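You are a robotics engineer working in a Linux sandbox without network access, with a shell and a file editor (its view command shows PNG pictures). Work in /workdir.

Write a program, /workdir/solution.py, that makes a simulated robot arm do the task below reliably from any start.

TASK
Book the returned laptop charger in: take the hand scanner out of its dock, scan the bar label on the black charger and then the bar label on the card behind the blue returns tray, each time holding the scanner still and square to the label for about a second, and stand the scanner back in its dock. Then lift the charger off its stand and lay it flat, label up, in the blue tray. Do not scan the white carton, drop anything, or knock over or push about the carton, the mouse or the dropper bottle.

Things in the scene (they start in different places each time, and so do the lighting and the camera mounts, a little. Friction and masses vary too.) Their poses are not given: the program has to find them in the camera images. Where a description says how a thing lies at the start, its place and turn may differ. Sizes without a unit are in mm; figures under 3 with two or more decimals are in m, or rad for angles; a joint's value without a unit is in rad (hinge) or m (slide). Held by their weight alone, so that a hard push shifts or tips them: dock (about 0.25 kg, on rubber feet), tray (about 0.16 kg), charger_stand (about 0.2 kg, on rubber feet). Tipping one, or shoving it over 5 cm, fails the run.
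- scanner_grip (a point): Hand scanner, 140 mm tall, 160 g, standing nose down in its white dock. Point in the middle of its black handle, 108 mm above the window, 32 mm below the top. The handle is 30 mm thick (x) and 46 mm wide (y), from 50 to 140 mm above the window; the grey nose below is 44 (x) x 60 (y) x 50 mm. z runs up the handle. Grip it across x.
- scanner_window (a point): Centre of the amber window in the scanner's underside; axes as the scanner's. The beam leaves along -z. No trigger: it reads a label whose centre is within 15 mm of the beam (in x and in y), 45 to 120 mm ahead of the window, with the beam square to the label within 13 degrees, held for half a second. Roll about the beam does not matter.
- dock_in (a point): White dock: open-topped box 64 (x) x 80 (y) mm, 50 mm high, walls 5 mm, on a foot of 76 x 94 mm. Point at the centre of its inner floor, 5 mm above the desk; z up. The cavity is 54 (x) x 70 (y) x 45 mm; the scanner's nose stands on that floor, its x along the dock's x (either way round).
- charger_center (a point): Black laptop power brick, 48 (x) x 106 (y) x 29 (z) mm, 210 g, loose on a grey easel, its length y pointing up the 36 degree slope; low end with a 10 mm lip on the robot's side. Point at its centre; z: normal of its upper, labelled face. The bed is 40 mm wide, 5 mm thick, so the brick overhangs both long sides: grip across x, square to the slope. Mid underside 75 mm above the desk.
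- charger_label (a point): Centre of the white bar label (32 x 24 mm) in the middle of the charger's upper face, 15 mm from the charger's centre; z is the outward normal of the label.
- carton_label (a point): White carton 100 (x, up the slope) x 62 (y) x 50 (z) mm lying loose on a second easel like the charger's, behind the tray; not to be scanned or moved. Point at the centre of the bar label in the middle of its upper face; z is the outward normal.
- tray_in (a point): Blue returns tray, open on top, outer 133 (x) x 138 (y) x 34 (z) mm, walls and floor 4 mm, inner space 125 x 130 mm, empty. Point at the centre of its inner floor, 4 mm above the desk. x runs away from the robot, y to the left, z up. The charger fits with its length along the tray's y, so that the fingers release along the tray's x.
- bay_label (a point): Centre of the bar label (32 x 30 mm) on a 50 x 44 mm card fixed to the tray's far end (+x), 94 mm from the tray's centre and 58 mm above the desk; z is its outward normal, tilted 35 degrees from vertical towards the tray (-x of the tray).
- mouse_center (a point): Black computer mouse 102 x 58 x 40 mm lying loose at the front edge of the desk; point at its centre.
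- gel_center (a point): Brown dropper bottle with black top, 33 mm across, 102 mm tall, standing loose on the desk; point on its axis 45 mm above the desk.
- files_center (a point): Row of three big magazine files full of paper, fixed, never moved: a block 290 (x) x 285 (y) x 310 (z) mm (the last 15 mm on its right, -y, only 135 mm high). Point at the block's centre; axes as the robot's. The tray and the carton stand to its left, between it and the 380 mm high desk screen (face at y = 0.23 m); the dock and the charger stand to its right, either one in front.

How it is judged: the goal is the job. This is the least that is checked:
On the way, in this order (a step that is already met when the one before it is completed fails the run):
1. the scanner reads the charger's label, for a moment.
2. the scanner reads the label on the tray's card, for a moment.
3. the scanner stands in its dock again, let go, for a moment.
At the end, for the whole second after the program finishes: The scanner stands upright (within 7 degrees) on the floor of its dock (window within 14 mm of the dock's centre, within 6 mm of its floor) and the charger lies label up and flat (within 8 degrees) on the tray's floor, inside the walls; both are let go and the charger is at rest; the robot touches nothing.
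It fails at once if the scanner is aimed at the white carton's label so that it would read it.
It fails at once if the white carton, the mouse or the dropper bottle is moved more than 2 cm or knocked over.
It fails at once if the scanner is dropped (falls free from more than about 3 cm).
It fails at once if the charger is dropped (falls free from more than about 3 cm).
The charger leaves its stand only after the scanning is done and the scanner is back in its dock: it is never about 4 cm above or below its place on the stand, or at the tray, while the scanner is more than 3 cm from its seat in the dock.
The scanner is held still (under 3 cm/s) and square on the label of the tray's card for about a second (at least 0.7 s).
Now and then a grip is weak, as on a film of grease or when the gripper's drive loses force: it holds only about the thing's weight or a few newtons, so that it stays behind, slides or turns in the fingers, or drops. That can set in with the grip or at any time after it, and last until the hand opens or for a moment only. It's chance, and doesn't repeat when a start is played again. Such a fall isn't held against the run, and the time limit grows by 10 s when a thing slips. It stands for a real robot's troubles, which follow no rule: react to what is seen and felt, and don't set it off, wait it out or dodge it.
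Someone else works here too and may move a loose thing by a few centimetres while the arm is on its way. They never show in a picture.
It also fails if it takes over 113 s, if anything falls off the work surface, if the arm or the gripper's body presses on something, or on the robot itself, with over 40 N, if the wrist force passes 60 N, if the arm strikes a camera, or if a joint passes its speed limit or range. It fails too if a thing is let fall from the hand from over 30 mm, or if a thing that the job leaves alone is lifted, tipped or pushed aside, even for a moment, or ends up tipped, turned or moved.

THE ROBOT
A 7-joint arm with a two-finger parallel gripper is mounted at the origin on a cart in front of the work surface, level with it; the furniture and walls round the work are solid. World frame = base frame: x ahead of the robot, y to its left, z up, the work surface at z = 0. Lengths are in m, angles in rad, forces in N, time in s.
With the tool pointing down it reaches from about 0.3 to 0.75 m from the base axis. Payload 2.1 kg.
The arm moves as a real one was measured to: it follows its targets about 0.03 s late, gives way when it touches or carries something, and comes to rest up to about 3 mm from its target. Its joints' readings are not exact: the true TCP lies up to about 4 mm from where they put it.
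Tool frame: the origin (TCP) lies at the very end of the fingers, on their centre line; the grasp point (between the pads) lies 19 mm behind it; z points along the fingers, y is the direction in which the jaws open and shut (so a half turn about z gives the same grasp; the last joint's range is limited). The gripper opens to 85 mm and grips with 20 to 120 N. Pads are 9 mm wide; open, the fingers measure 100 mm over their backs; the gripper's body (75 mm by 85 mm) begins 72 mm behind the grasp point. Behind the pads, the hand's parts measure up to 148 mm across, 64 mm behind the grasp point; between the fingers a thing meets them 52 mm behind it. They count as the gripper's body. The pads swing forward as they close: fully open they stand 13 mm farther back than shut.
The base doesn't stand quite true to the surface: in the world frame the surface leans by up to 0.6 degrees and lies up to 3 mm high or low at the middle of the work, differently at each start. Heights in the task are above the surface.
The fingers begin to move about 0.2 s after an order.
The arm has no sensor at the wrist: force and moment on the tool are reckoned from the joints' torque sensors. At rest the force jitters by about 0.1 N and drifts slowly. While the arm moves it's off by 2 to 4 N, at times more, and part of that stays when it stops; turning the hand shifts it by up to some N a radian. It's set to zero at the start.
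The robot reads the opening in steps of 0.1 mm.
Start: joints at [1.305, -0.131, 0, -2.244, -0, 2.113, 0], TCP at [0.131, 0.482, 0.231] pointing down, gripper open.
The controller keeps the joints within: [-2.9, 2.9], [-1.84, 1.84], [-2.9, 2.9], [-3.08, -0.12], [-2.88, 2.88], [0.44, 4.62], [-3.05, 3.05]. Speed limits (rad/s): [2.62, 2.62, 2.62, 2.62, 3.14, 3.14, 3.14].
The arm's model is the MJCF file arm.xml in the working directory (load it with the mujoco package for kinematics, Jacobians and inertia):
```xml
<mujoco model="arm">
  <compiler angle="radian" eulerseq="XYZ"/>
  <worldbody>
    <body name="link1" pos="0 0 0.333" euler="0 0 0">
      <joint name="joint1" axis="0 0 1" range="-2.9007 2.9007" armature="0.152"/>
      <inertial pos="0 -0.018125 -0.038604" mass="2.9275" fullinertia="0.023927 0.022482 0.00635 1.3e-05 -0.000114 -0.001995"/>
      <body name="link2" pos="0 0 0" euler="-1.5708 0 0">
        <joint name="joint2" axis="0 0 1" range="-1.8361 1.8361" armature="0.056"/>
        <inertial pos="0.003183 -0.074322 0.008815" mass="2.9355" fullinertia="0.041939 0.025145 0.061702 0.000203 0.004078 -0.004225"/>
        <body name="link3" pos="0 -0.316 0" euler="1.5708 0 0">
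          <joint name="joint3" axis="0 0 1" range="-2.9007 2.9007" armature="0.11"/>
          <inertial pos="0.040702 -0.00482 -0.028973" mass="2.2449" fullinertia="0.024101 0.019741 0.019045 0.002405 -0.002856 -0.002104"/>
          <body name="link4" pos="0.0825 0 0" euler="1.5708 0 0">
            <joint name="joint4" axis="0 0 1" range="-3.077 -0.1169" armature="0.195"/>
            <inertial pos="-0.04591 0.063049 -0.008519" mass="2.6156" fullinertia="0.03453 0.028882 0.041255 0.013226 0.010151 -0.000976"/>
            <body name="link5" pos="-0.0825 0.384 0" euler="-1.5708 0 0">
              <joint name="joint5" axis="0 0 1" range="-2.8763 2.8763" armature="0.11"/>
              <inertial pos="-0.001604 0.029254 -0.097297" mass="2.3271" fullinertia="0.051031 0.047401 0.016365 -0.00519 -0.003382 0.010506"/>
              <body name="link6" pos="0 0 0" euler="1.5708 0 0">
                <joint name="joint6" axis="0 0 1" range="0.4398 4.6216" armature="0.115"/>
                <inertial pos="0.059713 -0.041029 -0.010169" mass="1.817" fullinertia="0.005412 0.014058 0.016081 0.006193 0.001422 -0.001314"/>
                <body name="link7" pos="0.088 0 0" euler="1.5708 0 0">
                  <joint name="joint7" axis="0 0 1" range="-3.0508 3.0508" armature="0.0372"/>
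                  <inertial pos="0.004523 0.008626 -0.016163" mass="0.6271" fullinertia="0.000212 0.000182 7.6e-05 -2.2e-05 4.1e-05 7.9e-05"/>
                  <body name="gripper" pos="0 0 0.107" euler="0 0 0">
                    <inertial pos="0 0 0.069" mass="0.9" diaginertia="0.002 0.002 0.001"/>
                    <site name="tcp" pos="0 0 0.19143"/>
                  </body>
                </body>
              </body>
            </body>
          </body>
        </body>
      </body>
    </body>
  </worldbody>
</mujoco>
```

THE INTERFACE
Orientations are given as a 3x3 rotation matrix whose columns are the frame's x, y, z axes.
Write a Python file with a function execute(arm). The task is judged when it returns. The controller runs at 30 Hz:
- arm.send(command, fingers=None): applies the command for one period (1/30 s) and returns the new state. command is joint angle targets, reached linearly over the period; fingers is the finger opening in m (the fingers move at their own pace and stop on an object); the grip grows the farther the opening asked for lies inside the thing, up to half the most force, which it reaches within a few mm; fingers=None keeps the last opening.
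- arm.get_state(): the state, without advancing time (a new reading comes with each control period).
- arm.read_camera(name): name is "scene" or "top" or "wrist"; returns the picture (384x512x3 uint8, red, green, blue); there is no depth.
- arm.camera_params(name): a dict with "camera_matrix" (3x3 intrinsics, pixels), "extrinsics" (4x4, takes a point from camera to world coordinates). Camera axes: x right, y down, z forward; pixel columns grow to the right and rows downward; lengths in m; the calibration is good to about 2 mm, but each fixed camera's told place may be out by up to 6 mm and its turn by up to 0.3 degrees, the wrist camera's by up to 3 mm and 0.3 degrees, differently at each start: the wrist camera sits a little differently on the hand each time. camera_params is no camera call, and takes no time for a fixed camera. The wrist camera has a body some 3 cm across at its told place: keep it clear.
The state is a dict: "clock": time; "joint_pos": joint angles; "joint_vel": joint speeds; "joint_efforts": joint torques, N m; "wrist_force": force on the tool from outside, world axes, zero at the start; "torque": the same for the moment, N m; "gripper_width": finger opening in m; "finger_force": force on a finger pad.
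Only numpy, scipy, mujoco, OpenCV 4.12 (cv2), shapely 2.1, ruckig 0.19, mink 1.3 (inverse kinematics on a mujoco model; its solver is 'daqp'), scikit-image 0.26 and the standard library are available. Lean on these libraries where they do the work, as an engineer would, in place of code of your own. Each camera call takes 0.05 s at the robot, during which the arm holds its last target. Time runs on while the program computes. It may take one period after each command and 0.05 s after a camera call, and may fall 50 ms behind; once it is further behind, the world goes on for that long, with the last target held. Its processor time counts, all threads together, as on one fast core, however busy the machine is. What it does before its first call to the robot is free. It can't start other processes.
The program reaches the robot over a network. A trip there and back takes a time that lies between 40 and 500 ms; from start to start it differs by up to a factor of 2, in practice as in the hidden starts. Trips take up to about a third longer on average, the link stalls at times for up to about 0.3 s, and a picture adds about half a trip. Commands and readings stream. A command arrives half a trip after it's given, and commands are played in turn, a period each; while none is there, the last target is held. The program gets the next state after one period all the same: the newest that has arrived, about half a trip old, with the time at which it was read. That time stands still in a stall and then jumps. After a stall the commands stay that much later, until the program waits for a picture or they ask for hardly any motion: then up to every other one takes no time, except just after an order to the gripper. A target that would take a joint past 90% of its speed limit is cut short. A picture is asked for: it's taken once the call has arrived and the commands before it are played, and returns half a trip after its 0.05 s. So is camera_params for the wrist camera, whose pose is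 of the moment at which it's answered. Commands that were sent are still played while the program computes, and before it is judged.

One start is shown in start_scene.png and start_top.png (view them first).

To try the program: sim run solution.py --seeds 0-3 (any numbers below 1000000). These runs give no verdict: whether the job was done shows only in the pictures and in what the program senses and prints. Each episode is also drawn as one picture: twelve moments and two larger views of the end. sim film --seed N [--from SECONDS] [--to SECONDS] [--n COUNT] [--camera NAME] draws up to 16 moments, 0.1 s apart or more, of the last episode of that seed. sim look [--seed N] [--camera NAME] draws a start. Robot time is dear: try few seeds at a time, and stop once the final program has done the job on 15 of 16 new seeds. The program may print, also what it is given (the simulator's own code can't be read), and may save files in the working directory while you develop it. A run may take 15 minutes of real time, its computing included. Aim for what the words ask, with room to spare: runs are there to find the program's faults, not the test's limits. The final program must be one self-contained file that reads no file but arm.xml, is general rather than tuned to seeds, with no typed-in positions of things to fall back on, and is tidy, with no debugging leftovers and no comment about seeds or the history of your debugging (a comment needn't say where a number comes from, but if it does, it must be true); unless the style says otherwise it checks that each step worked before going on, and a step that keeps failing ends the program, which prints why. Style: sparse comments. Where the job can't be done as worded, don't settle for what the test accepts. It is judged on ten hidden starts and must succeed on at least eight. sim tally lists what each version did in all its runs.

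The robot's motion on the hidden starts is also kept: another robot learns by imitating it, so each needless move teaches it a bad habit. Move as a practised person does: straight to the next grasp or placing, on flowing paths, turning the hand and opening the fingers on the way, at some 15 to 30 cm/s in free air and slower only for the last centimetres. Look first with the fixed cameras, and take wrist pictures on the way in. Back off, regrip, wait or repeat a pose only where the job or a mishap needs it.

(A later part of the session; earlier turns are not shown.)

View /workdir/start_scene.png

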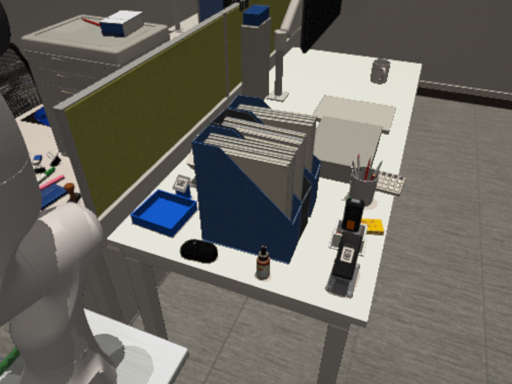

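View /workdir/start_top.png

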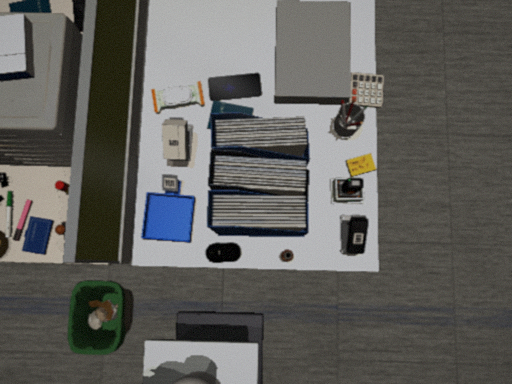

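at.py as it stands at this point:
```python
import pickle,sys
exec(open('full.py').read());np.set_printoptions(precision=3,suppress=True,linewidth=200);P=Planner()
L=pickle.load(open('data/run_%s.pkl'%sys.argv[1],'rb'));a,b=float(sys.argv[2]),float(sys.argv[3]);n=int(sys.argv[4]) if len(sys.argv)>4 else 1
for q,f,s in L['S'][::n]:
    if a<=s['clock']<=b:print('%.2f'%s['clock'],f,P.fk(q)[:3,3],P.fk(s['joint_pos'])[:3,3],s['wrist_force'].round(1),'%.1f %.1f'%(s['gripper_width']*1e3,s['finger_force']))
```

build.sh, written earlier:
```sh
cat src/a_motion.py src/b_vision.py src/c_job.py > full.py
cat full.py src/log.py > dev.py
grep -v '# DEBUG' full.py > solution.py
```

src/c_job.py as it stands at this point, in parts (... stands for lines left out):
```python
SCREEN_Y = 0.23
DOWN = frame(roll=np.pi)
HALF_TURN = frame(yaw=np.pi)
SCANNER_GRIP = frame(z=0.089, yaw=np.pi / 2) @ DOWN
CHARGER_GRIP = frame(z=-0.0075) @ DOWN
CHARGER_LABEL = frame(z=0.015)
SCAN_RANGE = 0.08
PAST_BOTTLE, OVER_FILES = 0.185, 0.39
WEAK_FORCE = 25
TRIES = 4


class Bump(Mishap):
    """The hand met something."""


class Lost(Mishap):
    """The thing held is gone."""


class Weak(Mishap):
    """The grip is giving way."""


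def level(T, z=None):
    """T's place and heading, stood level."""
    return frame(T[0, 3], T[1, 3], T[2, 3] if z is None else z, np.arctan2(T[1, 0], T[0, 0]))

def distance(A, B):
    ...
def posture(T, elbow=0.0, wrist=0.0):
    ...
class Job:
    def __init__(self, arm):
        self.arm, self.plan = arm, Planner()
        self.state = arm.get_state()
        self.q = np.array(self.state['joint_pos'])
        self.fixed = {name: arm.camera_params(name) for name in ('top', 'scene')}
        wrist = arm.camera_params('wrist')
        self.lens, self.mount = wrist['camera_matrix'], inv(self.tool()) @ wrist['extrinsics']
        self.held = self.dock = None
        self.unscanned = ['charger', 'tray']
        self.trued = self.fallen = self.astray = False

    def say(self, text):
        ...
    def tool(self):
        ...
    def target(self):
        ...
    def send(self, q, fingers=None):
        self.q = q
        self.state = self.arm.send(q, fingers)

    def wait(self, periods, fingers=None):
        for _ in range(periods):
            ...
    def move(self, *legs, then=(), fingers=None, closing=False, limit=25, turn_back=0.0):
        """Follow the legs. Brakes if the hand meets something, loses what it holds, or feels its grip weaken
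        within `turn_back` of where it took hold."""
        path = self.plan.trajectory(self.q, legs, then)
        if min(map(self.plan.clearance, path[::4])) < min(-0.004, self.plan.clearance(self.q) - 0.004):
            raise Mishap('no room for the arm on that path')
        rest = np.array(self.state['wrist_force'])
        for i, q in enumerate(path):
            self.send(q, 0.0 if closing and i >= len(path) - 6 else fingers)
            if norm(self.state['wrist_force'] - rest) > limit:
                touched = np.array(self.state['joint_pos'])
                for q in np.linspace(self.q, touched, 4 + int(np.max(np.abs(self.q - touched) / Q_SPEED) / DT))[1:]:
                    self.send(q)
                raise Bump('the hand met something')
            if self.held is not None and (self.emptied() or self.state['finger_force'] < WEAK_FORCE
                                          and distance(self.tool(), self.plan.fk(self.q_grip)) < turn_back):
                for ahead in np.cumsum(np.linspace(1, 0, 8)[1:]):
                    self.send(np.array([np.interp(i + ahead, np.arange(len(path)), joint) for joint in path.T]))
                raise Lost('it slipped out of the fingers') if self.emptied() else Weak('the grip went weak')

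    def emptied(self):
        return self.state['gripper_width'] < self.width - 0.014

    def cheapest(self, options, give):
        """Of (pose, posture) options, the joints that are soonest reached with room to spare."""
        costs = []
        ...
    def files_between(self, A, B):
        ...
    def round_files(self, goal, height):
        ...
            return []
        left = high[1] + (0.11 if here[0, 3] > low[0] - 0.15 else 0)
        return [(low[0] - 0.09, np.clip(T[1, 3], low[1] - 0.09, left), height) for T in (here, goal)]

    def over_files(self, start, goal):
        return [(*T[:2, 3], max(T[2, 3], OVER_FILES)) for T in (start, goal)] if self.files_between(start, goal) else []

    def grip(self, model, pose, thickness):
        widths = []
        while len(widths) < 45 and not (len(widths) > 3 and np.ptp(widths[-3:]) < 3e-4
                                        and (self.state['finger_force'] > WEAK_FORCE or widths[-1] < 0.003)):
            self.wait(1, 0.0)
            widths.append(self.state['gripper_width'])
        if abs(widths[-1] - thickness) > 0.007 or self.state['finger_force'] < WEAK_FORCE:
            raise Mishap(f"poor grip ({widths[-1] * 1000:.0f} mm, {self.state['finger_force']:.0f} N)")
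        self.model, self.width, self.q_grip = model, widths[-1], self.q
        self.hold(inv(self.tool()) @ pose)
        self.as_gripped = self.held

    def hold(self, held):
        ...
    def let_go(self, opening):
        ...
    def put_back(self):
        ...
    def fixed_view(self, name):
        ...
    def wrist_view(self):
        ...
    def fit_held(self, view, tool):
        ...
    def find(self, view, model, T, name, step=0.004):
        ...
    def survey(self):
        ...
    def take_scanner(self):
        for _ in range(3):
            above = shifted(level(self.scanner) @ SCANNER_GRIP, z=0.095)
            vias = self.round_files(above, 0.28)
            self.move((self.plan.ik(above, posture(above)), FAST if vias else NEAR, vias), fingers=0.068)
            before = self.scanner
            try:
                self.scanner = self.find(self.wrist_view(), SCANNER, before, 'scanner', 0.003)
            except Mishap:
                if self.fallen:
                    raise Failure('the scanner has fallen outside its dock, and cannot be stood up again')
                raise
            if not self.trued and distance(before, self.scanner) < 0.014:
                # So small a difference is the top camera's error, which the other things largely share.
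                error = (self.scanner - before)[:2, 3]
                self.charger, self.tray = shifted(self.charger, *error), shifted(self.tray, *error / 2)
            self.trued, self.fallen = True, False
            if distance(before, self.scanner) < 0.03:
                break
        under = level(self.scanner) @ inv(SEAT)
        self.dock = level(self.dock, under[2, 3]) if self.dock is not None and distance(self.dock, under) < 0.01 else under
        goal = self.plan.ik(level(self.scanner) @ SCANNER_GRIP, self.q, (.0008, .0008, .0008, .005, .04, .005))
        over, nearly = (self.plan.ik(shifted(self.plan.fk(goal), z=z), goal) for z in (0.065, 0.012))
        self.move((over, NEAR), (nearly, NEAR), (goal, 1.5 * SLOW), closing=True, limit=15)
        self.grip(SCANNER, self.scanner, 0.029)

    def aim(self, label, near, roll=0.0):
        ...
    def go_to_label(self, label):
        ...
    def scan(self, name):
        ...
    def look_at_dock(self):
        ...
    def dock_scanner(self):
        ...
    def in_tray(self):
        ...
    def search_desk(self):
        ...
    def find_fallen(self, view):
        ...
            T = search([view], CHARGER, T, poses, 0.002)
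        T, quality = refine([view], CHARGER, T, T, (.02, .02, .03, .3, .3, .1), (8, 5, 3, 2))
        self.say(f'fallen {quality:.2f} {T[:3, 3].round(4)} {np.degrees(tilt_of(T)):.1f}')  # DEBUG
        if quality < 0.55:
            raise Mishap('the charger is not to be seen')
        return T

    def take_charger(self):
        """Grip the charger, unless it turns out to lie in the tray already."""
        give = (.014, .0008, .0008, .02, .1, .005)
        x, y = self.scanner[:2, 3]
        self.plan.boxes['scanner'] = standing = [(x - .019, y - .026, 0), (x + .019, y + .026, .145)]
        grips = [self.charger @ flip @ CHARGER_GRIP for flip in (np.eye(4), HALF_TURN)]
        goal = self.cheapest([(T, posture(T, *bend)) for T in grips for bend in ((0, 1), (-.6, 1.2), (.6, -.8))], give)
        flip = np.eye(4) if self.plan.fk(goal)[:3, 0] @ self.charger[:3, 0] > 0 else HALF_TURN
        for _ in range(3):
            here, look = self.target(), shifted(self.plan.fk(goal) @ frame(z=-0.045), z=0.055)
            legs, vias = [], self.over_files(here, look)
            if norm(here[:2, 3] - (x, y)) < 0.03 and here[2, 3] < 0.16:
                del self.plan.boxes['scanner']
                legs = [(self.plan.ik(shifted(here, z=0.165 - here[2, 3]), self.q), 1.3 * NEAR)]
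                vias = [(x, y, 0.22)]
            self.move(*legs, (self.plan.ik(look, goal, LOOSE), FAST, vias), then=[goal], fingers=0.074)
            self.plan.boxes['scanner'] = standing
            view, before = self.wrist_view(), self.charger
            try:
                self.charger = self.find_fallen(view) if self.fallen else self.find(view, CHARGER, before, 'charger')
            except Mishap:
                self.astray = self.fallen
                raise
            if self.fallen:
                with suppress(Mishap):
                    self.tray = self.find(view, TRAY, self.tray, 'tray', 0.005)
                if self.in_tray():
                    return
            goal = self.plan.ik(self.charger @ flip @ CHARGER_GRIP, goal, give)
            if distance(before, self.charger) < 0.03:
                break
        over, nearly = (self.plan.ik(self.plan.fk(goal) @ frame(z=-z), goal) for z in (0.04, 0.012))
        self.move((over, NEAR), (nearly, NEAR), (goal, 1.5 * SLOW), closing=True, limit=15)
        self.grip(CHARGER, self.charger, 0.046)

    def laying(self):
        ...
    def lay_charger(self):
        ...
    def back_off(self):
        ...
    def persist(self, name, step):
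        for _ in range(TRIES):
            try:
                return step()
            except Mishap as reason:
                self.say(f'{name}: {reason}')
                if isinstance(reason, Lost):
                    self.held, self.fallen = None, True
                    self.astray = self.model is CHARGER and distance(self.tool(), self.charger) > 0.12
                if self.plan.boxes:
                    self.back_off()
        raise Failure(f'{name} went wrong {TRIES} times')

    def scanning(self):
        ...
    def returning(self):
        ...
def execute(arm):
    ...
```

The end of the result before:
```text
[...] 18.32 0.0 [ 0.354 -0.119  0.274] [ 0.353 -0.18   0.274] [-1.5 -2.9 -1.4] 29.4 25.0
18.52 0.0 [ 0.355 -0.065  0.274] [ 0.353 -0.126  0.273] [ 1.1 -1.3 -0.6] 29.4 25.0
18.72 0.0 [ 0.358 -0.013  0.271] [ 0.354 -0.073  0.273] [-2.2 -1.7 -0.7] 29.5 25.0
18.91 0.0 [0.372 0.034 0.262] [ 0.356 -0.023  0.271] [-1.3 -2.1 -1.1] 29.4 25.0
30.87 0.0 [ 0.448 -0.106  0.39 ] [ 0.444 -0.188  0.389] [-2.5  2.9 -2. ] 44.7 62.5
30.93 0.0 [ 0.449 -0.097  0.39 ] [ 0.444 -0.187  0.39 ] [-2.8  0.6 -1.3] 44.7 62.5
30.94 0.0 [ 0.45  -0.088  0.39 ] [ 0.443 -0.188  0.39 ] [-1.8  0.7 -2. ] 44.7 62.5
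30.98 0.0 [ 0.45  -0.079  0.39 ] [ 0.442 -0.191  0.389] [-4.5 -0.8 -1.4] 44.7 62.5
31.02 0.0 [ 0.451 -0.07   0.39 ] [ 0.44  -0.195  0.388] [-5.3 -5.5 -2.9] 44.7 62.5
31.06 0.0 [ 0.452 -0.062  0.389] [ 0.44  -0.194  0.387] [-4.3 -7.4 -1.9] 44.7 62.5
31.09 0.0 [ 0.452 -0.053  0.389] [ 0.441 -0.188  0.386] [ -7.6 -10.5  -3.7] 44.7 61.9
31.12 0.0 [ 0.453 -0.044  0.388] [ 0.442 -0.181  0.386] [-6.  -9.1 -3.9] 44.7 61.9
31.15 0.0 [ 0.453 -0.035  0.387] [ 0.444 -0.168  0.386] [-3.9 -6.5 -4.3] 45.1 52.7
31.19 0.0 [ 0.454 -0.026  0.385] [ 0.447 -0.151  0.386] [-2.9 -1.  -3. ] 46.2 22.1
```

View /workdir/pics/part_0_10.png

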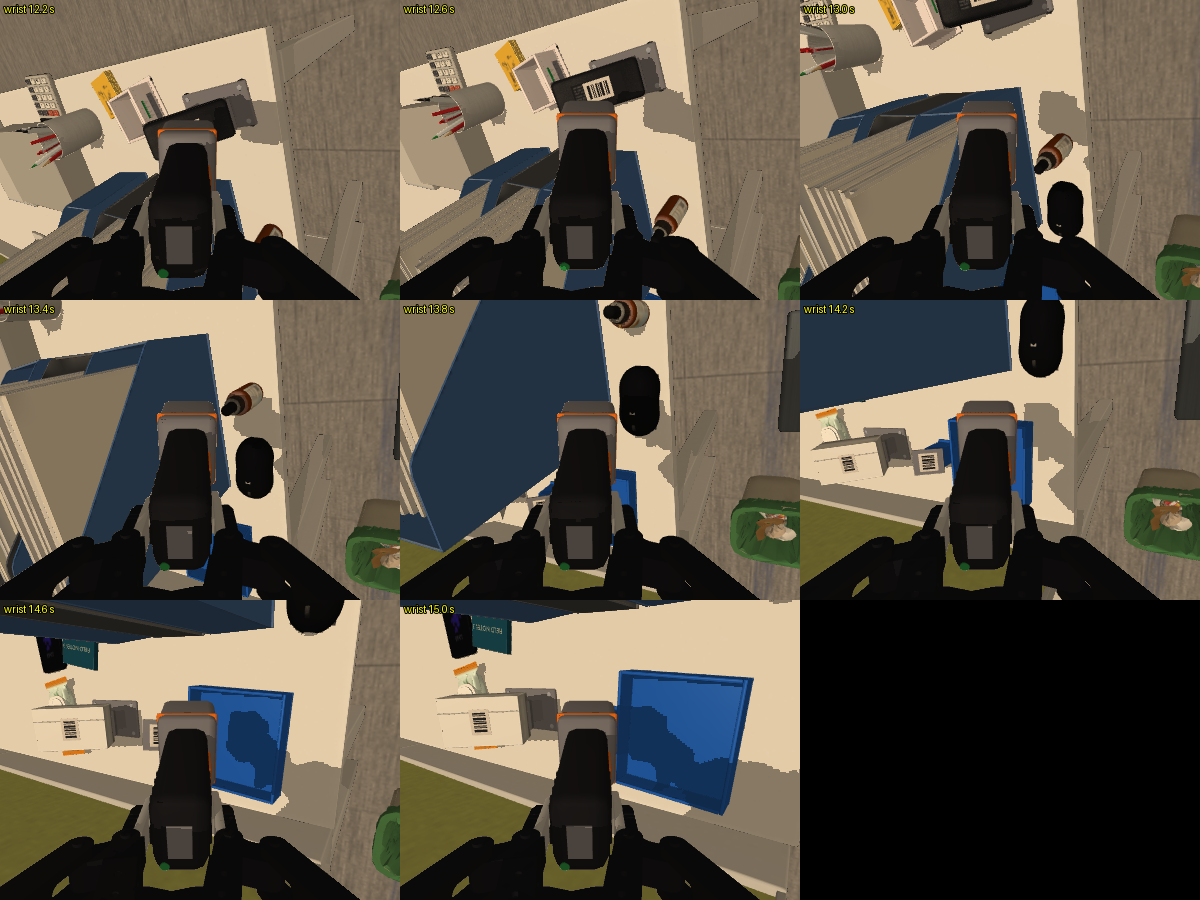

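```bash
cd /workdir; python - <<'E'
s=open('src/c_job.py').read()
def R(a,b):
    global s
    assert s.count(a)==1,a
    s=s.replace(a,b)
R("WEAK_FORCE = 25","WEAK_FORCE = 45")
R('''    """The grip is giving way."""''','''    """The grip is giving way; the thing is put back and gripped anew."""''')
R('''        self.state = self.arm.send(q, fingers)
''','''        self.state = self.arm.send(q, fingers)
        if self.state['finger_force'] > WEAK_FORCE:
            self.last_firm = self.state['clock']
''')
R('''(self.emptied() or self.state['finger_force'] < WEAK_FORCE
                                          and distance(self.tool(), self.plan.fk(self.q_grip)) < turn_back):''','''(self.emptied() or self.weakened()
                                          and distance(self.tool(), self.plan.fk(self.q_grip)) < turn_back):''')
R('''    def emptied(self):''','''    def weakened(self):
        return self.state['finger_force'] < WEAK_FORCE and self.state['clock'] - self.last_firm > 0.08

    def emptied(self):''')
R("or self.state['finger_force'] < WEAK_FORCE\n            if slipping","or self.weakened()\n            if slipping")
a=s.index("        widths = []");b=s.index("        self.model, self.width")
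s=s[:a]+'''        widths = []
        while len(widths) < 40 and not (len(widths) > 3 and np.ptp(widths[-3:]) < 3e-4
                                        and (self.state['finger_force'] > WEAK_FORCE or widths[-1] < 0.003)):
            self.wait(1, 0.0)
            widths.append(self.state['gripper_width'])
        if abs(widths[-1] - thickness) > 0.007:
            raise Mishap(f'the fingers closed to {widths[-1] * 1000:.0f} mm')
        if self.state['finger_force'] < WEAK_FORCE:
            self.let_go(0.074)
            raise Weak('the grip is weak')
'''+s[b:]
R('''        for _ in range(3):
            above = shifted(level(self.scanner) @ SCANNER_GRIP, z=0.095)
            vias = self.round_files(above, 0.28)
            self.move((self.plan.ik(above, posture(above)), FAST if vias else NEAR, vias), fingers=0.068)
''','''        for _ in range(3):
            if not self.regrip:
                above = shifted(level(self.scanner) @ SCANNER_GRIP, z=0.095)
                vias = self.round_files(above, 0.28)
                self.move((self.plan.ik(above, posture(above)), FAST if vias else NEAR, vias), fingers=0.068)
''')
R('''        over, nearly = (self.plan.ik(shifted(self.plan.fk(goal), z=z), goal) for z in (0.065, 0.012))
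        self.move((over, NEAR), (nearly, NEAR), (goal, 1.5 * SLOW), closing=True, limit=15)
        self.grip(SCANNER, self.scanner, 0.029)''','''        self.reach_in(goal, 0.065)
        self.grip(SCANNER, self.scanner, 0.029)''')
R('''        over, nearly = (self.plan.ik(self.plan.fk(goal) @ frame(z=-z), goal) for z in (0.04, 0.012))
        self.move((over, NEAR), (nearly, NEAR), (goal, 1.5 * SLOW), closing=True, limit=15)
''','''        self.reach_in(goal, 0.04)
''')
R('''    def grip(self''','''    def reach_in(self, goal, depth):
        """Slide the open fingers the last `depth` round a thing and start them closing."""
        backs = () if self.regrip else (depth, 0.012)
        legs = [(self.plan.ik(self.plan.fk(goal) @ frame(z=-back), goal), NEAR) for back in backs]
        self.move(*legs, (goal, 1.5 * SLOW), closing=True, limit=15)

    def grip(self''')
a=s.index("        give = (.014");b=s.index("            view, before = self.wrist_view(), self.charger")
s=s[:a]+'''        give = (.014, .0008, .0008, .02, .1, .005)
        x, y = self.scanner[:2, 3]
        self.plan.boxes['scanner'] = [(x - .019, y - .026, 0), (x + .019, y + .026, .145)]
        grips = [self.charger @ flip @ CHARGER_GRIP for flip in (np.eye(4), HALF_TURN)]
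        goal = self.q if self.regrip else self.cheapest(
            [(T, posture(T, *bend)) for T in grips for bend in ((0, 1), (-.6, 1.2), (.6, -.8))], give)
        flip = np.eye(4) if self.plan.fk(goal)[:3, 0] @ self.charger[:3, 0] > 0 else HALF_TURN
        for _ in range(3):
            if not self.regrip:
                self.go_to_charger(goal)
'''+s[b:]
R('''    def take_charger(self):''','''    def go_to_charger(self, goal):
        here, look = self.target(), shifted(self.plan.fk(goal) @ frame(z=-0.045), z=0.055)
        legs, vias, boxes = [], self.over_files(here, look), dict(self.plan.boxes)
        if norm((here - self.scanner)[:2, 3]) < 0.03 and here[2, 3] < 0.16:
            del self.plan.boxes['scanner']  # the fingers are still round it
            legs = [(self.plan.ik(shifted(here, z=0.165 - here[2, 3]), self.q), 1.3 * NEAR)]
            vias = [(*here[:2, 3], 0.22)]
        self.move(*legs, (self.plan.ik(look, goal, LOOSE), FAST, vias), then=[goal], fingers=0.074)
        self.plan.boxes = boxes

    def take_charger(self):''')
R("                if self.plan.boxes:\n                    self.back_off()","                self.regrip = isinstance(reason, Weak)\n                if self.plan.boxes and not self.regrip:\n                    self.back_off()")
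R("        for _ in range(TRIES):\n","        self.regrip = False\n        for _ in range(TRIES):\n")
R("self.trued = self.fallen = self.astray = False","self.trued = self.fallen = self.astray = self.regrip = False")
R("        self.unscanned = [","        self.last_firm = 0.0\n        self.unscanned = [")
R("TRIES = 4","TRIES = 5")
R("        for i, q in enumerate(path):\n","        peak = 0  # DEBUG\n        for i, q in enumerate(path):\n            peak = max(peak, norm(self.state['wrist_force'] - rest))  # DEBUG\n            if i == len(path) - 1 and peak > 0.7 * limit: self.say(f'PEAK {peak:.1f} of {limit}')  # DEBUG\n")
open('src/c_job.py','w').write(s)
E
sh build.sh; export OMP_NUM_THREADS=1; python dry.py 0 12
cat > mk.sh <<'E'
(cat dev.py; printf "INJ=lambda p,w:$2\nN=$3\nDW=$4\n"; cat src/inj.py) > $1.py
E
sh mk.sh i1 "w>.04 and p[1]<-.3 and p[2]>.088" 9 .0022
sh mk.sh i2 "w<.035 and p[2]>.1" 9 .0008
sh mk.sh i3 "w>.04 and p[1]<-.3 and p[2]>.27" 7 .0026
sim run i1.py --seeds 17 > o1.txt;sim run i2.py --seeds 18 > o2.txt;sim run i3.py --seeds 7 > o3.txt; cat o[1-3].txt | grep -v 'label at\|tray 0.[89]\|files 0'| cut -c1-200
```

```text
0 t32 D [ 0.423 -0.419] 13 C 0.535 gap 0.018 take_c ('files', np.int64(13)) other 0.027 take_c acc 7.1 lay travel 40.8 cpu 0.6 
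1 t32 D [ 0.444 -0.382] -8 C 0.559 gap 0.021 lay ('screen', np.int64(12)) other 0.036 take_c acc 9.1 lay travel 42.1 cpu 0.6 
2 t33 D [ 0.579 -0.416] 4 C 0.447 gap 0.023 lay ('screen', np.int64(12)) other 0.038 dock acc 6.4 lay travel 48.4 cpu 0.5 
3 t33 D [ 0.577 -0.397] -17 C 0.446 gap 0.026 dock ('files', np.int64(12)) other 0.036 dock acc 5.4 lay travel 51.0 cpu 0.6 
4 t32 D [ 0.43  -0.417] 5 C 0.589 gap 0.019 lay ('screen', np.int64(17)) other 0.026 take_c acc 9.4 lay travel 46.1 cpu 0.6 
5 t31 D [ 0.439 -0.409] -19 C 0.570 gap 0.017 lay ('screen', np.int64(12)) other 0.026 take_c acc 9.1 lay travel 49.4 cpu 0.7 
6 t32 D [ 0.425 -0.405] 21 C 0.555 gap 0.020 scan_t ('files', np.int64(27)) other 0.025 take_c acc 9.1 lay travel 43.3 cpu 0.6 
7 t33 D [ 0.442 -0.411] -8 C 0.581 gap 0.014 scan_t ('files', np.int64(27)) other 0.035 take_c acc 5.7 scan_c travel 58.7 cpu 0.8 
8 t33 D [ 0.6   -0.388] 16 C 0.424 gap 0.023 take_s ('files', np.int64(17)) other 0.043 take_c acc 5.3 dock travel 46.7 cpu 0.5 
9 t31 D [ 0.424 -0.389] 9 C 0.568 gap 0.019 scan_t ('files', np.int64(27)) other 0.020 take_c acc 6.2 scan_c travel 38.9 cpu 0.6 
10 t32 D [ 0.421 -0.414] 1 C 0.580 gap 0.020 scan_t ('files', np.int64(27)) other 0.028 take_c acc 7.2 lay travel 40.5 cpu 0.5 
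11 t33 D [ 0.585 -0.419] -15 C 0.437 gap 0.014 lay ('screen', np.int64(12)) other 0.043 take_c acc 9.2 lay travel 48.4 cpu 0.7 
seed 17: ran (39.72 s, 1.77 s of it while the program computed)
  peaks (forces smoothed over 0.04 s; joint_speed as a share of its limit): {'wrist_N': 14.1, 'joint_speed': 0.57}
  printed:
      1.0 s: scanner 0.87 [ 0.5723 -0.3853  0.005 ] [-0.     0.     0.068]
      1.0 s: charger 0.94 [ 0.4374 -0.4491  0.0867] [ 0.008 -0.628  0.024]
      6.4 s: scanner 0.96 [ 0.5803 -0.3906  0.003 ] [ 0.008  -0.0053 -0.002 ] [0.    0.001 0.028]
     11.2 s: in hand 0.91 [-0.0008  0.0005 -0.0001] [ 0.001 -0.023  0.015]
     11.2 s: charger 1.00 [ 0.4445 -0.4554  0.084 ] [-0.0008 -0.001  -0.0027] [ 0.    -0.     0.019]
     12.2 s: in hand 0.91 [-0.0008  0.0007 -0.0001] [-0.001 -0.023  0.022]
     12.2 s: charger 1.00 [ 0.4449 -0.4552  0.0832] [ 0.0003  0.0001 -0.0008] [ 0.    -0.     0.003]
     16.0 s: in hand 0.89 [-0.0009  0.0007 -0.0002] [-0.001 -0.023  0.024]
     17.0 s: in hand 0.89 [-0.0009  0.0007 -0.0002] [-0.001 -0.023  0.026]
     21.2 s: in hand 0.91 [-0.0008  0.0007 -0.0003] [-0.001 -0.022  0.026]
     21.2 s: dock 0.85 [ 0.0014 -0.0017  0.    ] [ 0.     0.    -0.021]
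     24.2 s: docked 0.88 [0.0004 0.0004 0.0026] 0.4
     26.8 s: charger 1.00 [ 0.4431 -0.4554  0.0853] [-0.0017 -0.0002  0.0021] [ 0.    -0.    -0.027]
    inject 29.0917 [ 0.44255792 -0.45561347  0.0894962 ]
     32.6 s: returning the charger: the grip went weak
     33.1 s: fallen 0.99 [ 0.4138 -0.4551  0.0718] 27.9
     33.1 s: tray 0.00 [0.4507 0.0675 0.0037] [-0.06 -0.06  0.  ] [ 0.    -0.    -0.417]
     33.1 s: in tray [-0.1065 -0.5808  0.0688] 27.9
     33.6 s: fallen 0.46 [ 0.4195 -0.4547  0.0548] 63.7
     33.6 s: returning the charger: the charger is not to be seen
     37.6 s: fallen 0.58 [ 0.3885 -0.074   0.02  ]
     37.6 s: stopped: the charger has fallen, and does not lie label up on the desk
    log data/run_220572556.pkl
seed 17 drawn, picture: /workdir/pics/film_32_17.png
1 run
seed 18: ran (45.27 s, 1.41 s of it while the program computed)
  peaks (forces smoothed over 0.04 s; joint_speed as a share of its limit): {'wrist_N': 6.85, 'joint_speed': 0.69}; upsets: ['tray was moved 35 mm at 21.8 s']
  printed:
      0.6 s: scanner 0.92 [ 0.5882 -0.4035  0.005 ] [ 0.    -0.     0.155]
      0.6 s: charger 1.00 [ 0.4336 -0.4241  0.0867] [-0.132 -0.619 -0.405]
      6.0 s: scanner 0.97 [ 0.5875 -0.4104  0.0068] [-0.0008 -0.0069  0.0018] [-0.001 -0.002 -0.016]
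    inject 8.25 [ 0.58752196 -0.41047852  0.10041187]
      9.8 s: in hand 0.93 [-0.0008  0.0009 -0.0001] [-0.005 -0.022  0.01 ]
      9.8 s: dock 0.47 [-0.0038 -0.0017  0.    ] [-0.    -0.     0.008]
     10.8 s: in hand 0.96 [-0.0008  0.0011 -0.0001] [-0.006 -0.021  0.013]
     10.8 s: dock 0.82 [ 0.003   0.0007 -0.0001] [ 0.    -0.     0.021]
     14.3 s: docked 0.95 [0.0004 0.0006 0.0015] 1.1
     14.3 s: scanning: the grip went weak
     14.6 s: scanner 0.95 [ 0.5894 -0.4088  0.0093] [-0.001   0.001   0.0024] [-0.001 -0.003  0.008]
     18.1 s: in hand 0.95 [-0.0007  0.0008  0.    ] [-0.006 -0.008  0.004]
     18.1 s: charger 1.00 [ 0.436  -0.4327  0.0869] [ 0.0032 -0.0017  0.0002] [ 0.    -0.     0.034]
     19.0 s: in hand 0.94 [-0.0007  0.001   0.    ] [-0.007 -0.008  0.008]
     19.0 s: charger 1.00 [ 0.4355 -0.4325  0.0865] [-0.0005  0.0002 -0.0004] [ 0. -0.  0.]
     22.3 s: in hand 0.94 [-0.0008  0.001   0.0001] [-0.007 -0.009  0.01 ]
     22.3 s: tray 1.00 [0.555  0.1379 0.0037] [0.0288 0.0164 0.0039] [ 0.    -0.     0.011]
     23.2 s: in hand 0.92 [-0.0008  0.001   0.0001] [-0.007 -0.01   0.011]
     24.1 s: in hand 0.94 [-0.0008  0.001   0.0001] [-0.007 -0.01   0.011]
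     28.3 s: in hand 0.91 [-0.0008  0.0012  0.0001] [-0.008 -0.01   0.015]
     28.3 s: dock 0.72 [-0.0004  0.0002 -0.    ] [-0.   -0.   -0.01]
     31.1 s: docked 0.95 [ 0.0005  0.0002 -0.0011] 1.1
     33.5 s: charger 1.00 [ 0.4314 -0.4345  0.0846] [-0.0041 -0.002  -0.002 ] [ 0. -0.  0.]
     40.6 s: in hand 0.98 [ 0.0006 -0.0008 -0.    ] [0.001 0.015 0.003]
     43.0 s: laid 0.95
     43.0 s: in tray [-0.0032 -0.0063  0.0147] 0.9
     43.8 s: done
    log data/run_220630875.pkl
seed 18 drawn, picture: /workdir/pics/film_33_18.png
1 run
seed 7: ran (39.17 s, 1.16 s of it while the program computed)
  peaks (forces smoothed over 0.04 s; joint_speed as a share of its limit): {'wrist_N': 5.12, 'joint_speed': 0.56}
  printed:
      0.9 s: scanner 0.96 [ 0.4214 -0.4015  0.005 ] [-0.    -0.    -0.324]
      0.9 s: charger 1.00 [ 0.5375 -0.4378  0.0867] [-0.078 -0.625 -0.239]
      5.7 s: scanner 0.97 [ 0.4214 -0.402   0.0008] [ 0.     -0.0005 -0.0042] [ 0.001 -0.001  0.018]
      9.5 s: scanning: the grip went weak
      9.9 s: scanner 0.96 [ 0.4223 -0.4029  0.0032] [ 0.001  -0.0009  0.0024] [-0.001 -0.001  0.002]
     13.1 s: in hand 0.89 [-0.0004  0.0009  0.    ] [ 0.003 -0.002 -0.004]
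     13.1 s: charger 1.00 [ 0.5391 -0.441   0.0846] [ 0.0016 -0.0026 -0.0021] [ 0.    -0.     0.042]
     14.0 s: in hand 0.90 [-0.0004  0.0008  0.    ] [ 0.004 -0.003 -0.008]
     14.0 s: charger 1.00 [ 0.5397 -0.4405  0.0841] [ 0.0006  0.0005 -0.0005] [ 0. -0.  0.]
     17.5 s: in hand 0.91 [-0.0004  0.0008  0.    ] [ 0.005 -0.002 -0.011]
     18.4 s: in hand 0.91 [-0.0004  0.0007  0.0001] [ 0.005 -0.003 -0.013]
     22.0 s: in hand 0.90 [-0.0004  0.0008  0.0001] [ 0.005 -0.001 -0.011]
     22.0 s: dock 0.85 [-0.001  -0.0014 -0.    ] [ 0.001 -0.    -0.024]
     24.9 s: docked 0.96 [0.0006 0.0001 0.0004] 0.4
     27.5 s: charger 1.00 [ 0.5342 -0.443   0.0838] [-0.0055 -0.0025 -0.0002] [ 0.     0.    -0.033]
    inject 30.7333 [ 0.53925938 -0.4430528   0.27412656]
     34.5 s: in hand 0.91 [-0.005   0.0007  0.0197] [ 0.001 -0.74  -0.003]
     36.8 s: laid 0.64
     36.8 s: in tray [ 0.0027 -0.0006  0.0183] 5.8
     37.6 s: done
    log data/run_220679715.pkl
seed 7 drawn, picture: /workdir/pics/film_34_7.png
1 run
```

```bash
cd /workdir; python at.py 220572556 28.8 33.2 2; python at.py 220630875 8.1 9.4 2; sim film --seed 17 --from 29 --to 33.6 --n 16 --camera wrist
```

```bash
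cd /workdir; ls -t pics | head -3
```

```text
28.83 0.0 [ 0.448 -0.455  0.079] [ 0.447 -0.456  0.079] [-0.7 -0.6  7.9] 44.4 64.9
28.91 0.0 [ 0.447 -0.455  0.079] [ 0.447 -0.456  0.08 ] [1.1 0.5 5. ] 44.4 64.3
28.98 0.0 [ 0.447 -0.455  0.08 ] [ 0.447 -0.456  0.08 ] [1.4 0.3 5.1] 44.4 64.3
29.03 0.0 [ 0.446 -0.455  0.082] [ 0.447 -0.456  0.08 ] [1.6 0.2 5.1] 44.4 64.3
29.09 0.0 [ 0.444 -0.456  0.086] [ 0.447 -0.456  0.08 ] [1.6 0.3 5.1] 44.4 64.3
29.18 0.046636 [ 0.441 -0.456  0.093] [ 0.447 -0.456  0.08 ] [1.6 0.1 5. ] 44.4 64.3
29.23 0.046636 [ 0.439 -0.456  0.104] [ 0.447 -0.456  0.08 ] [2.1 0.5 4.8] 44.4 64.3
29.28 0.046636 [ 0.438 -0.456  0.117] [ 0.447 -0.456  0.08 ] [2.9 0.3 2.7] 44.4 64.1
29.29 0.046636 [ 0.437 -0.456  0.133] [ 0.447 -0.456  0.08 ] [3.2 0.4 2.4] 44.4 64.1
29.29 0.0 [ 0.437 -0.456  0.15 ] [ 0.447 -0.456  0.08 ] [3.2 0.4 2.4] 44.4 64.1
29.47 0.0 [ 0.437 -0.456  0.168] [ 0.443 -0.457  0.085] [ 5.2  0.4 -1.6] 44.4 63.8
29.58 0.0 [ 0.438 -0.456  0.186] [ 0.439 -0.458  0.1  ] [ 4.9 -1.5  3.1] 44.4 63.9
29.65 0.0 [ 0.438 -0.456  0.204] [ 0.439 -0.457  0.102] [ 5.3 -2.   1.6] 46.6 10.3
29.72 0.0 [ 0.438 -0.456  0.221] [ 0.439 -0.457  0.103] [ 5.2 -1.3 -2.7] 46.6 9.3
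29.76 0.0 [ 0.438 -0.455  0.232] [ 0.439 -0.457  0.108] [ 3.2 -1.1 -6. ] 46.6 9.3
29.84 0.0 [ 0.438 -0.455  0.239] [ 0.439 -0.459  0.13 ] [ 2.7 -1.9 -2.2] 46.6 9.3
29.92 0.0 [ 0.438 -0.455  0.24 ] [ 0.439 -0.46   0.159] [ 3.9 -1.   0. ] 46.6 9.3
29.98 0.0 [ 0.438 -0.455  0.24 ] [ 0.439 -0.459  0.178] [ 1.5 -0.8  0.4] 46.6 9.3
30.04 0.0 [ 0.438 -0.455  0.24 ] [ 0.438 -0.457  0.195] [3.9 1.2 1.3] 44.4 63.9
30.12 0.0 [ 0.438 -0.455  0.24 ] [ 0.438 -0.456  0.211] [ 4.4  0.4 -1.1] 44.4 64.0
30.13 0.0 [ 0.438 -0.455  0.24 ] [ 0.438 -0.456  0.215] [ 1.3  0.1 -0.7] 44.4 64.0
30.23 0.0 [ 0.438 -0.455  0.239] [ 0.439 -0.456  0.234] [4.  0.2 0.6] 44.4 64.1
30.28 0.0 [ 0.438 -0.455  0.238] [ 0.439 -0.456  0.242] [ 4.8 -1.3  4.6] 44.4 64.1
30.38 0.0 [ 0.438 -0.455  0.235] [ 0.437 -0.455  0.242] [ 5.1 -0.5  2. ] 44.4 64.1
30.43 0.0 [ 0.438 -0.455  0.23 ] [ 0.437 -0.454  0.239] [3.5 0.5 2.4] 44.4 64.1
30.52 0.0 [ 0.438 -0.455  0.224] [ 0.436 -0.455  0.236] [4.5 0.7 1.9] 44.4 64.0
30.57 0.0 [ 0.438 -0.455  0.216] [ 0.437 -0.455  0.236] [4.  1.6 2.9] 44.4 64.0
30.64 0.0 [ 0.439 -0.455  0.208] [ 0.437 -0.455  0.236] [3.5 0.8 2.5] 44.4 64.0
30.71 0.0 [ 0.439 -0.455  0.2  ] [ 0.437 -0.455  0.235] [3.9 0.1 3.1] 44.4 64.0
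30.73 0.0 [ 0.439 -0.455  0.192] [ 0.437 -0.455  0.234] [ 3.3 -0.6  2.5] 44.4 64.0
30.83 0.0 [ 0.439 -0.455  0.184] [ 0.436 -0.455  0.226] [ 3.8 -1.2  0.9] 44.4 64.1
30.87 0.0 [ 0.439 -0.455  0.176] [ 0.436 -0.455  0.221] [ 4.6 -0.7  2.4] 44.4 64.1
30.98 0.0 [ 0.439 -0.455  0.168] [ 0.437 -0.455  0.207] [4.1 0.4 1. ] 44.4 64.1
31.04 0.0 [ 0.439 -0.456  0.16 ] [ 0.437 -0.455  0.198] [ 5.6 -1.6  0.5] 44.4 64.1
31.11 0.0 [ 0.439 -0.456  0.152] [ 0.437 -0.455  0.191] [ 3.4 -1.1  1.7] 44.4 64.1
31.17 0.0 [ 0.439 -0.456  0.144] [ 0.437 -0.455  0.184] [3.4 0.3 0.5] 44.4 64.1
31.22 0.0 [ 0.439 -0.456  0.136] [ 0.437 -0.455  0.179] [ 3.3 -0.4  3.2] 44.4 64.1
31.30 0.0 [ 0.439 -0.456  0.128] [ 0.437 -0.455  0.169] [ 2.7 -1.6  1.8] 44.4 64.1
31.36 0.0 [ 0.439 -0.456  0.12 ] [ 0.437 -0.455  0.161] [ 1.6 -1.   2. ] 44.4 64.1
31.43 0.0 [ 0.439 -0.456  0.112] [ 0.437 -0.455  0.153] [ 3.4 -0.8  3.1] 44.4 64.1
31.48 0.0 [ 0.439 -0.456  0.105] [ 0.437 -0.455  0.146] [ 3.1 -0.8  2.5] 44.4 64.1
31.58 0.0 [ 0.44  -0.456  0.099] [ 0.437 -0.454  0.134] [ 5.1 -1.1  2. ] 44.4 64.1
31.63 0.0 [ 0.44  -0.456  0.093] [ 0.437 -0.454  0.128] [2.8 0.4 1.9] 44.4 64.1
31.70 0.0 [ 0.441 -0.456  0.089] [ 0.437 -0.454  0.12 ] [ 2.5 -1.7  1.3] 44.4 64.1
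31.75 0.0 [ 0.443 -0.455  0.087] [ 0.437 -0.454  0.114] [ 2.5 -0.5  2.5] 44.4 64.1
31.80 0.0 [ 0.444 -0.455  0.084] [ 0.437 -0.454  0.108] [ 4.2 -0.   1.7] 44.4 64.1
31.88 0.0 [ 0.445 -0.455  0.082] [ 0.437 -0.454  0.1  ] [ 3.6 -1.8  3.1] 44.4 64.1
31.93 0.0 [ 0.446 -0.455  0.081] [ 0.437 -0.454  0.094] [ 4.5 -0.9  1. ] 44.4 64.1
32.03 0.0 [ 0.447 -0.455  0.08 ] [ 0.439 -0.454  0.087] [ 3.5 -0.5 -0.5] 44.4 64.1
32.08 0.0 [ 0.447 -0.455  0.08 ] [ 0.44  -0.454  0.085] [0.1 0.2 6.5] 44.4 64.8
32.15 0.0 [ 0.445 -0.455  0.081] [ 0.441 -0.455  0.085] [-0.3 -0.3  6.6] 44.4 64.6
32.25 0.0 [ 0.44  -0.455  0.085] [ 0.442 -0.455  0.085] [-2.   1.6 12.6] 44.4 65.2
32.27 0.074 [ 0.44  -0.455  0.085] [ 0.443 -0.455  0.085] [-3.5  1.5 14.1] 44.4 65.4
32.38 0.074 [ 0.44  -0.455  0.085] [ 0.444 -0.456  0.084] [-3.9  1.6 14.3] 44.4 65.5
32.44 0.074 [ 0.44  -0.455  0.085] [ 0.444 -0.456  0.084] [-3.9  0.6 15.2] 44.4 65.6
32.52 0.074 [ 0.44  -0.455  0.085] [ 0.444 -0.456  0.084] [-2.5  0.7 13.5] 44.4 65.5
32.54 0.074 [ 0.44  -0.455  0.085] [ 0.443 -0.456  0.085] [ 1.4 -0.3  9.9] 44.4 65.1
8.10 0.0 [ 0.587 -0.41   0.096] [ 0.588 -0.411  0.096] [-1.9 -1.7  1. ] 28.7 59.3
8.18 0.0 [ 0.587 -0.41   0.097] [ 0.588 -0.411  0.096] [-1.9 -1.5  1.7] 28.7 59.3
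8.25 0.0 [ 0.588 -0.41   0.099] [ 0.588 -0.411  0.096] [-1.9 -1.7  1.7] 28.7 59.3
8.31 0.029504 [ 0.588 -0.411  0.103] [ 0.588 -0.411  0.096] [-1.8 -1.6  1.8] 28.7 59.3
8.38 0.029504 [ 0.588 -0.411  0.109] [ 0.588 -0.411  0.096] [-1.8 -1.5  0.5] 28.7 59.3
8.44 0.029504 [ 0.588 -0.411  0.117] [ 0.588 -0.411  0.096] [-1.  -1.  -1.6] 28.7 59.3
8.50 0.029504 [ 0.588 -0.411  0.127] [ 0.589 -0.411  0.098] [-0.  -0.7 -2. ] 28.7 59.3
8.58 0.0 [ 0.588 -0.411  0.137] [ 0.589 -0.411  0.104] [-0.9 -2.7 -3. ] 28.7 59.3
8.65 0.0 [ 0.588 -0.411  0.148] [ 0.589 -0.412  0.114] [-1.8 -0.5 -4.4] 29.5 22.9
8.72 0.0 [ 0.588 -0.411  0.159] [ 0.589 -0.412  0.126] [ 0.4 -2.9 -2. ] 29.5 19.7
8.78 0.0 [ 0.587 -0.411  0.169] [ 0.589 -0.412  0.138] [ 1.4 -3.1 -3. ] 29.5 19.7
8.84 0.0 [ 0.587 -0.411  0.175] [ 0.589 -0.412  0.147] [ 1.2 -1.6 -2. ] 29.5 19.7
8.92 0.0 [ 0.587 -0.411  0.178] [ 0.589 -0.412  0.159] [-0.8 -2.3 -3.7] 28.7 59.0
8.98 0.0 [ 0.587 -0.411  0.178] [ 0.589 -0.412  0.169] [ 1.2 -2.1 -2.8] 28.7 59.0
9.03 0.0 [ 0.586 -0.411  0.181] [ 0.589 -0.412  0.174] [-0.4 -1.4 -0.8] 28.7 59.0
9.12 0.0 [ 0.585 -0.411  0.19 ] [ 0.588 -0.412  0.181] [ 0.8 -3.3 -0.4] 28.7 59.0
9.15 0.0 [ 0.582 -0.411  0.203] [ 0.587 -0.412  0.181] [ 1.6 -4.1  0. ] 28.7 59.0
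9.25 0.0 [ 0.579 -0.411  0.211] [ 0.586 -0.411  0.178] [-0.1 -1.2 -1.3] 28.7 59.1
9.31 0.0 [ 0.575 -0.411  0.206] [ 0.587 -0.411  0.181] [ 0.4 -1.4 -4.8] 28.7 59.1
9.36 0.0 [ 0.574 -0.411  0.195] [ 0.587 -0.412  0.188] [-0.5 -2.8 -6.2] 28.7 59.1
picture: /workdir/pics/part_1_17.png
```

```text
part_1_17.png
film_34_7.png
film_33_18.png
```

View /workdir/pics/part_1_17.png

View /workdir/pics/film_32_17.png

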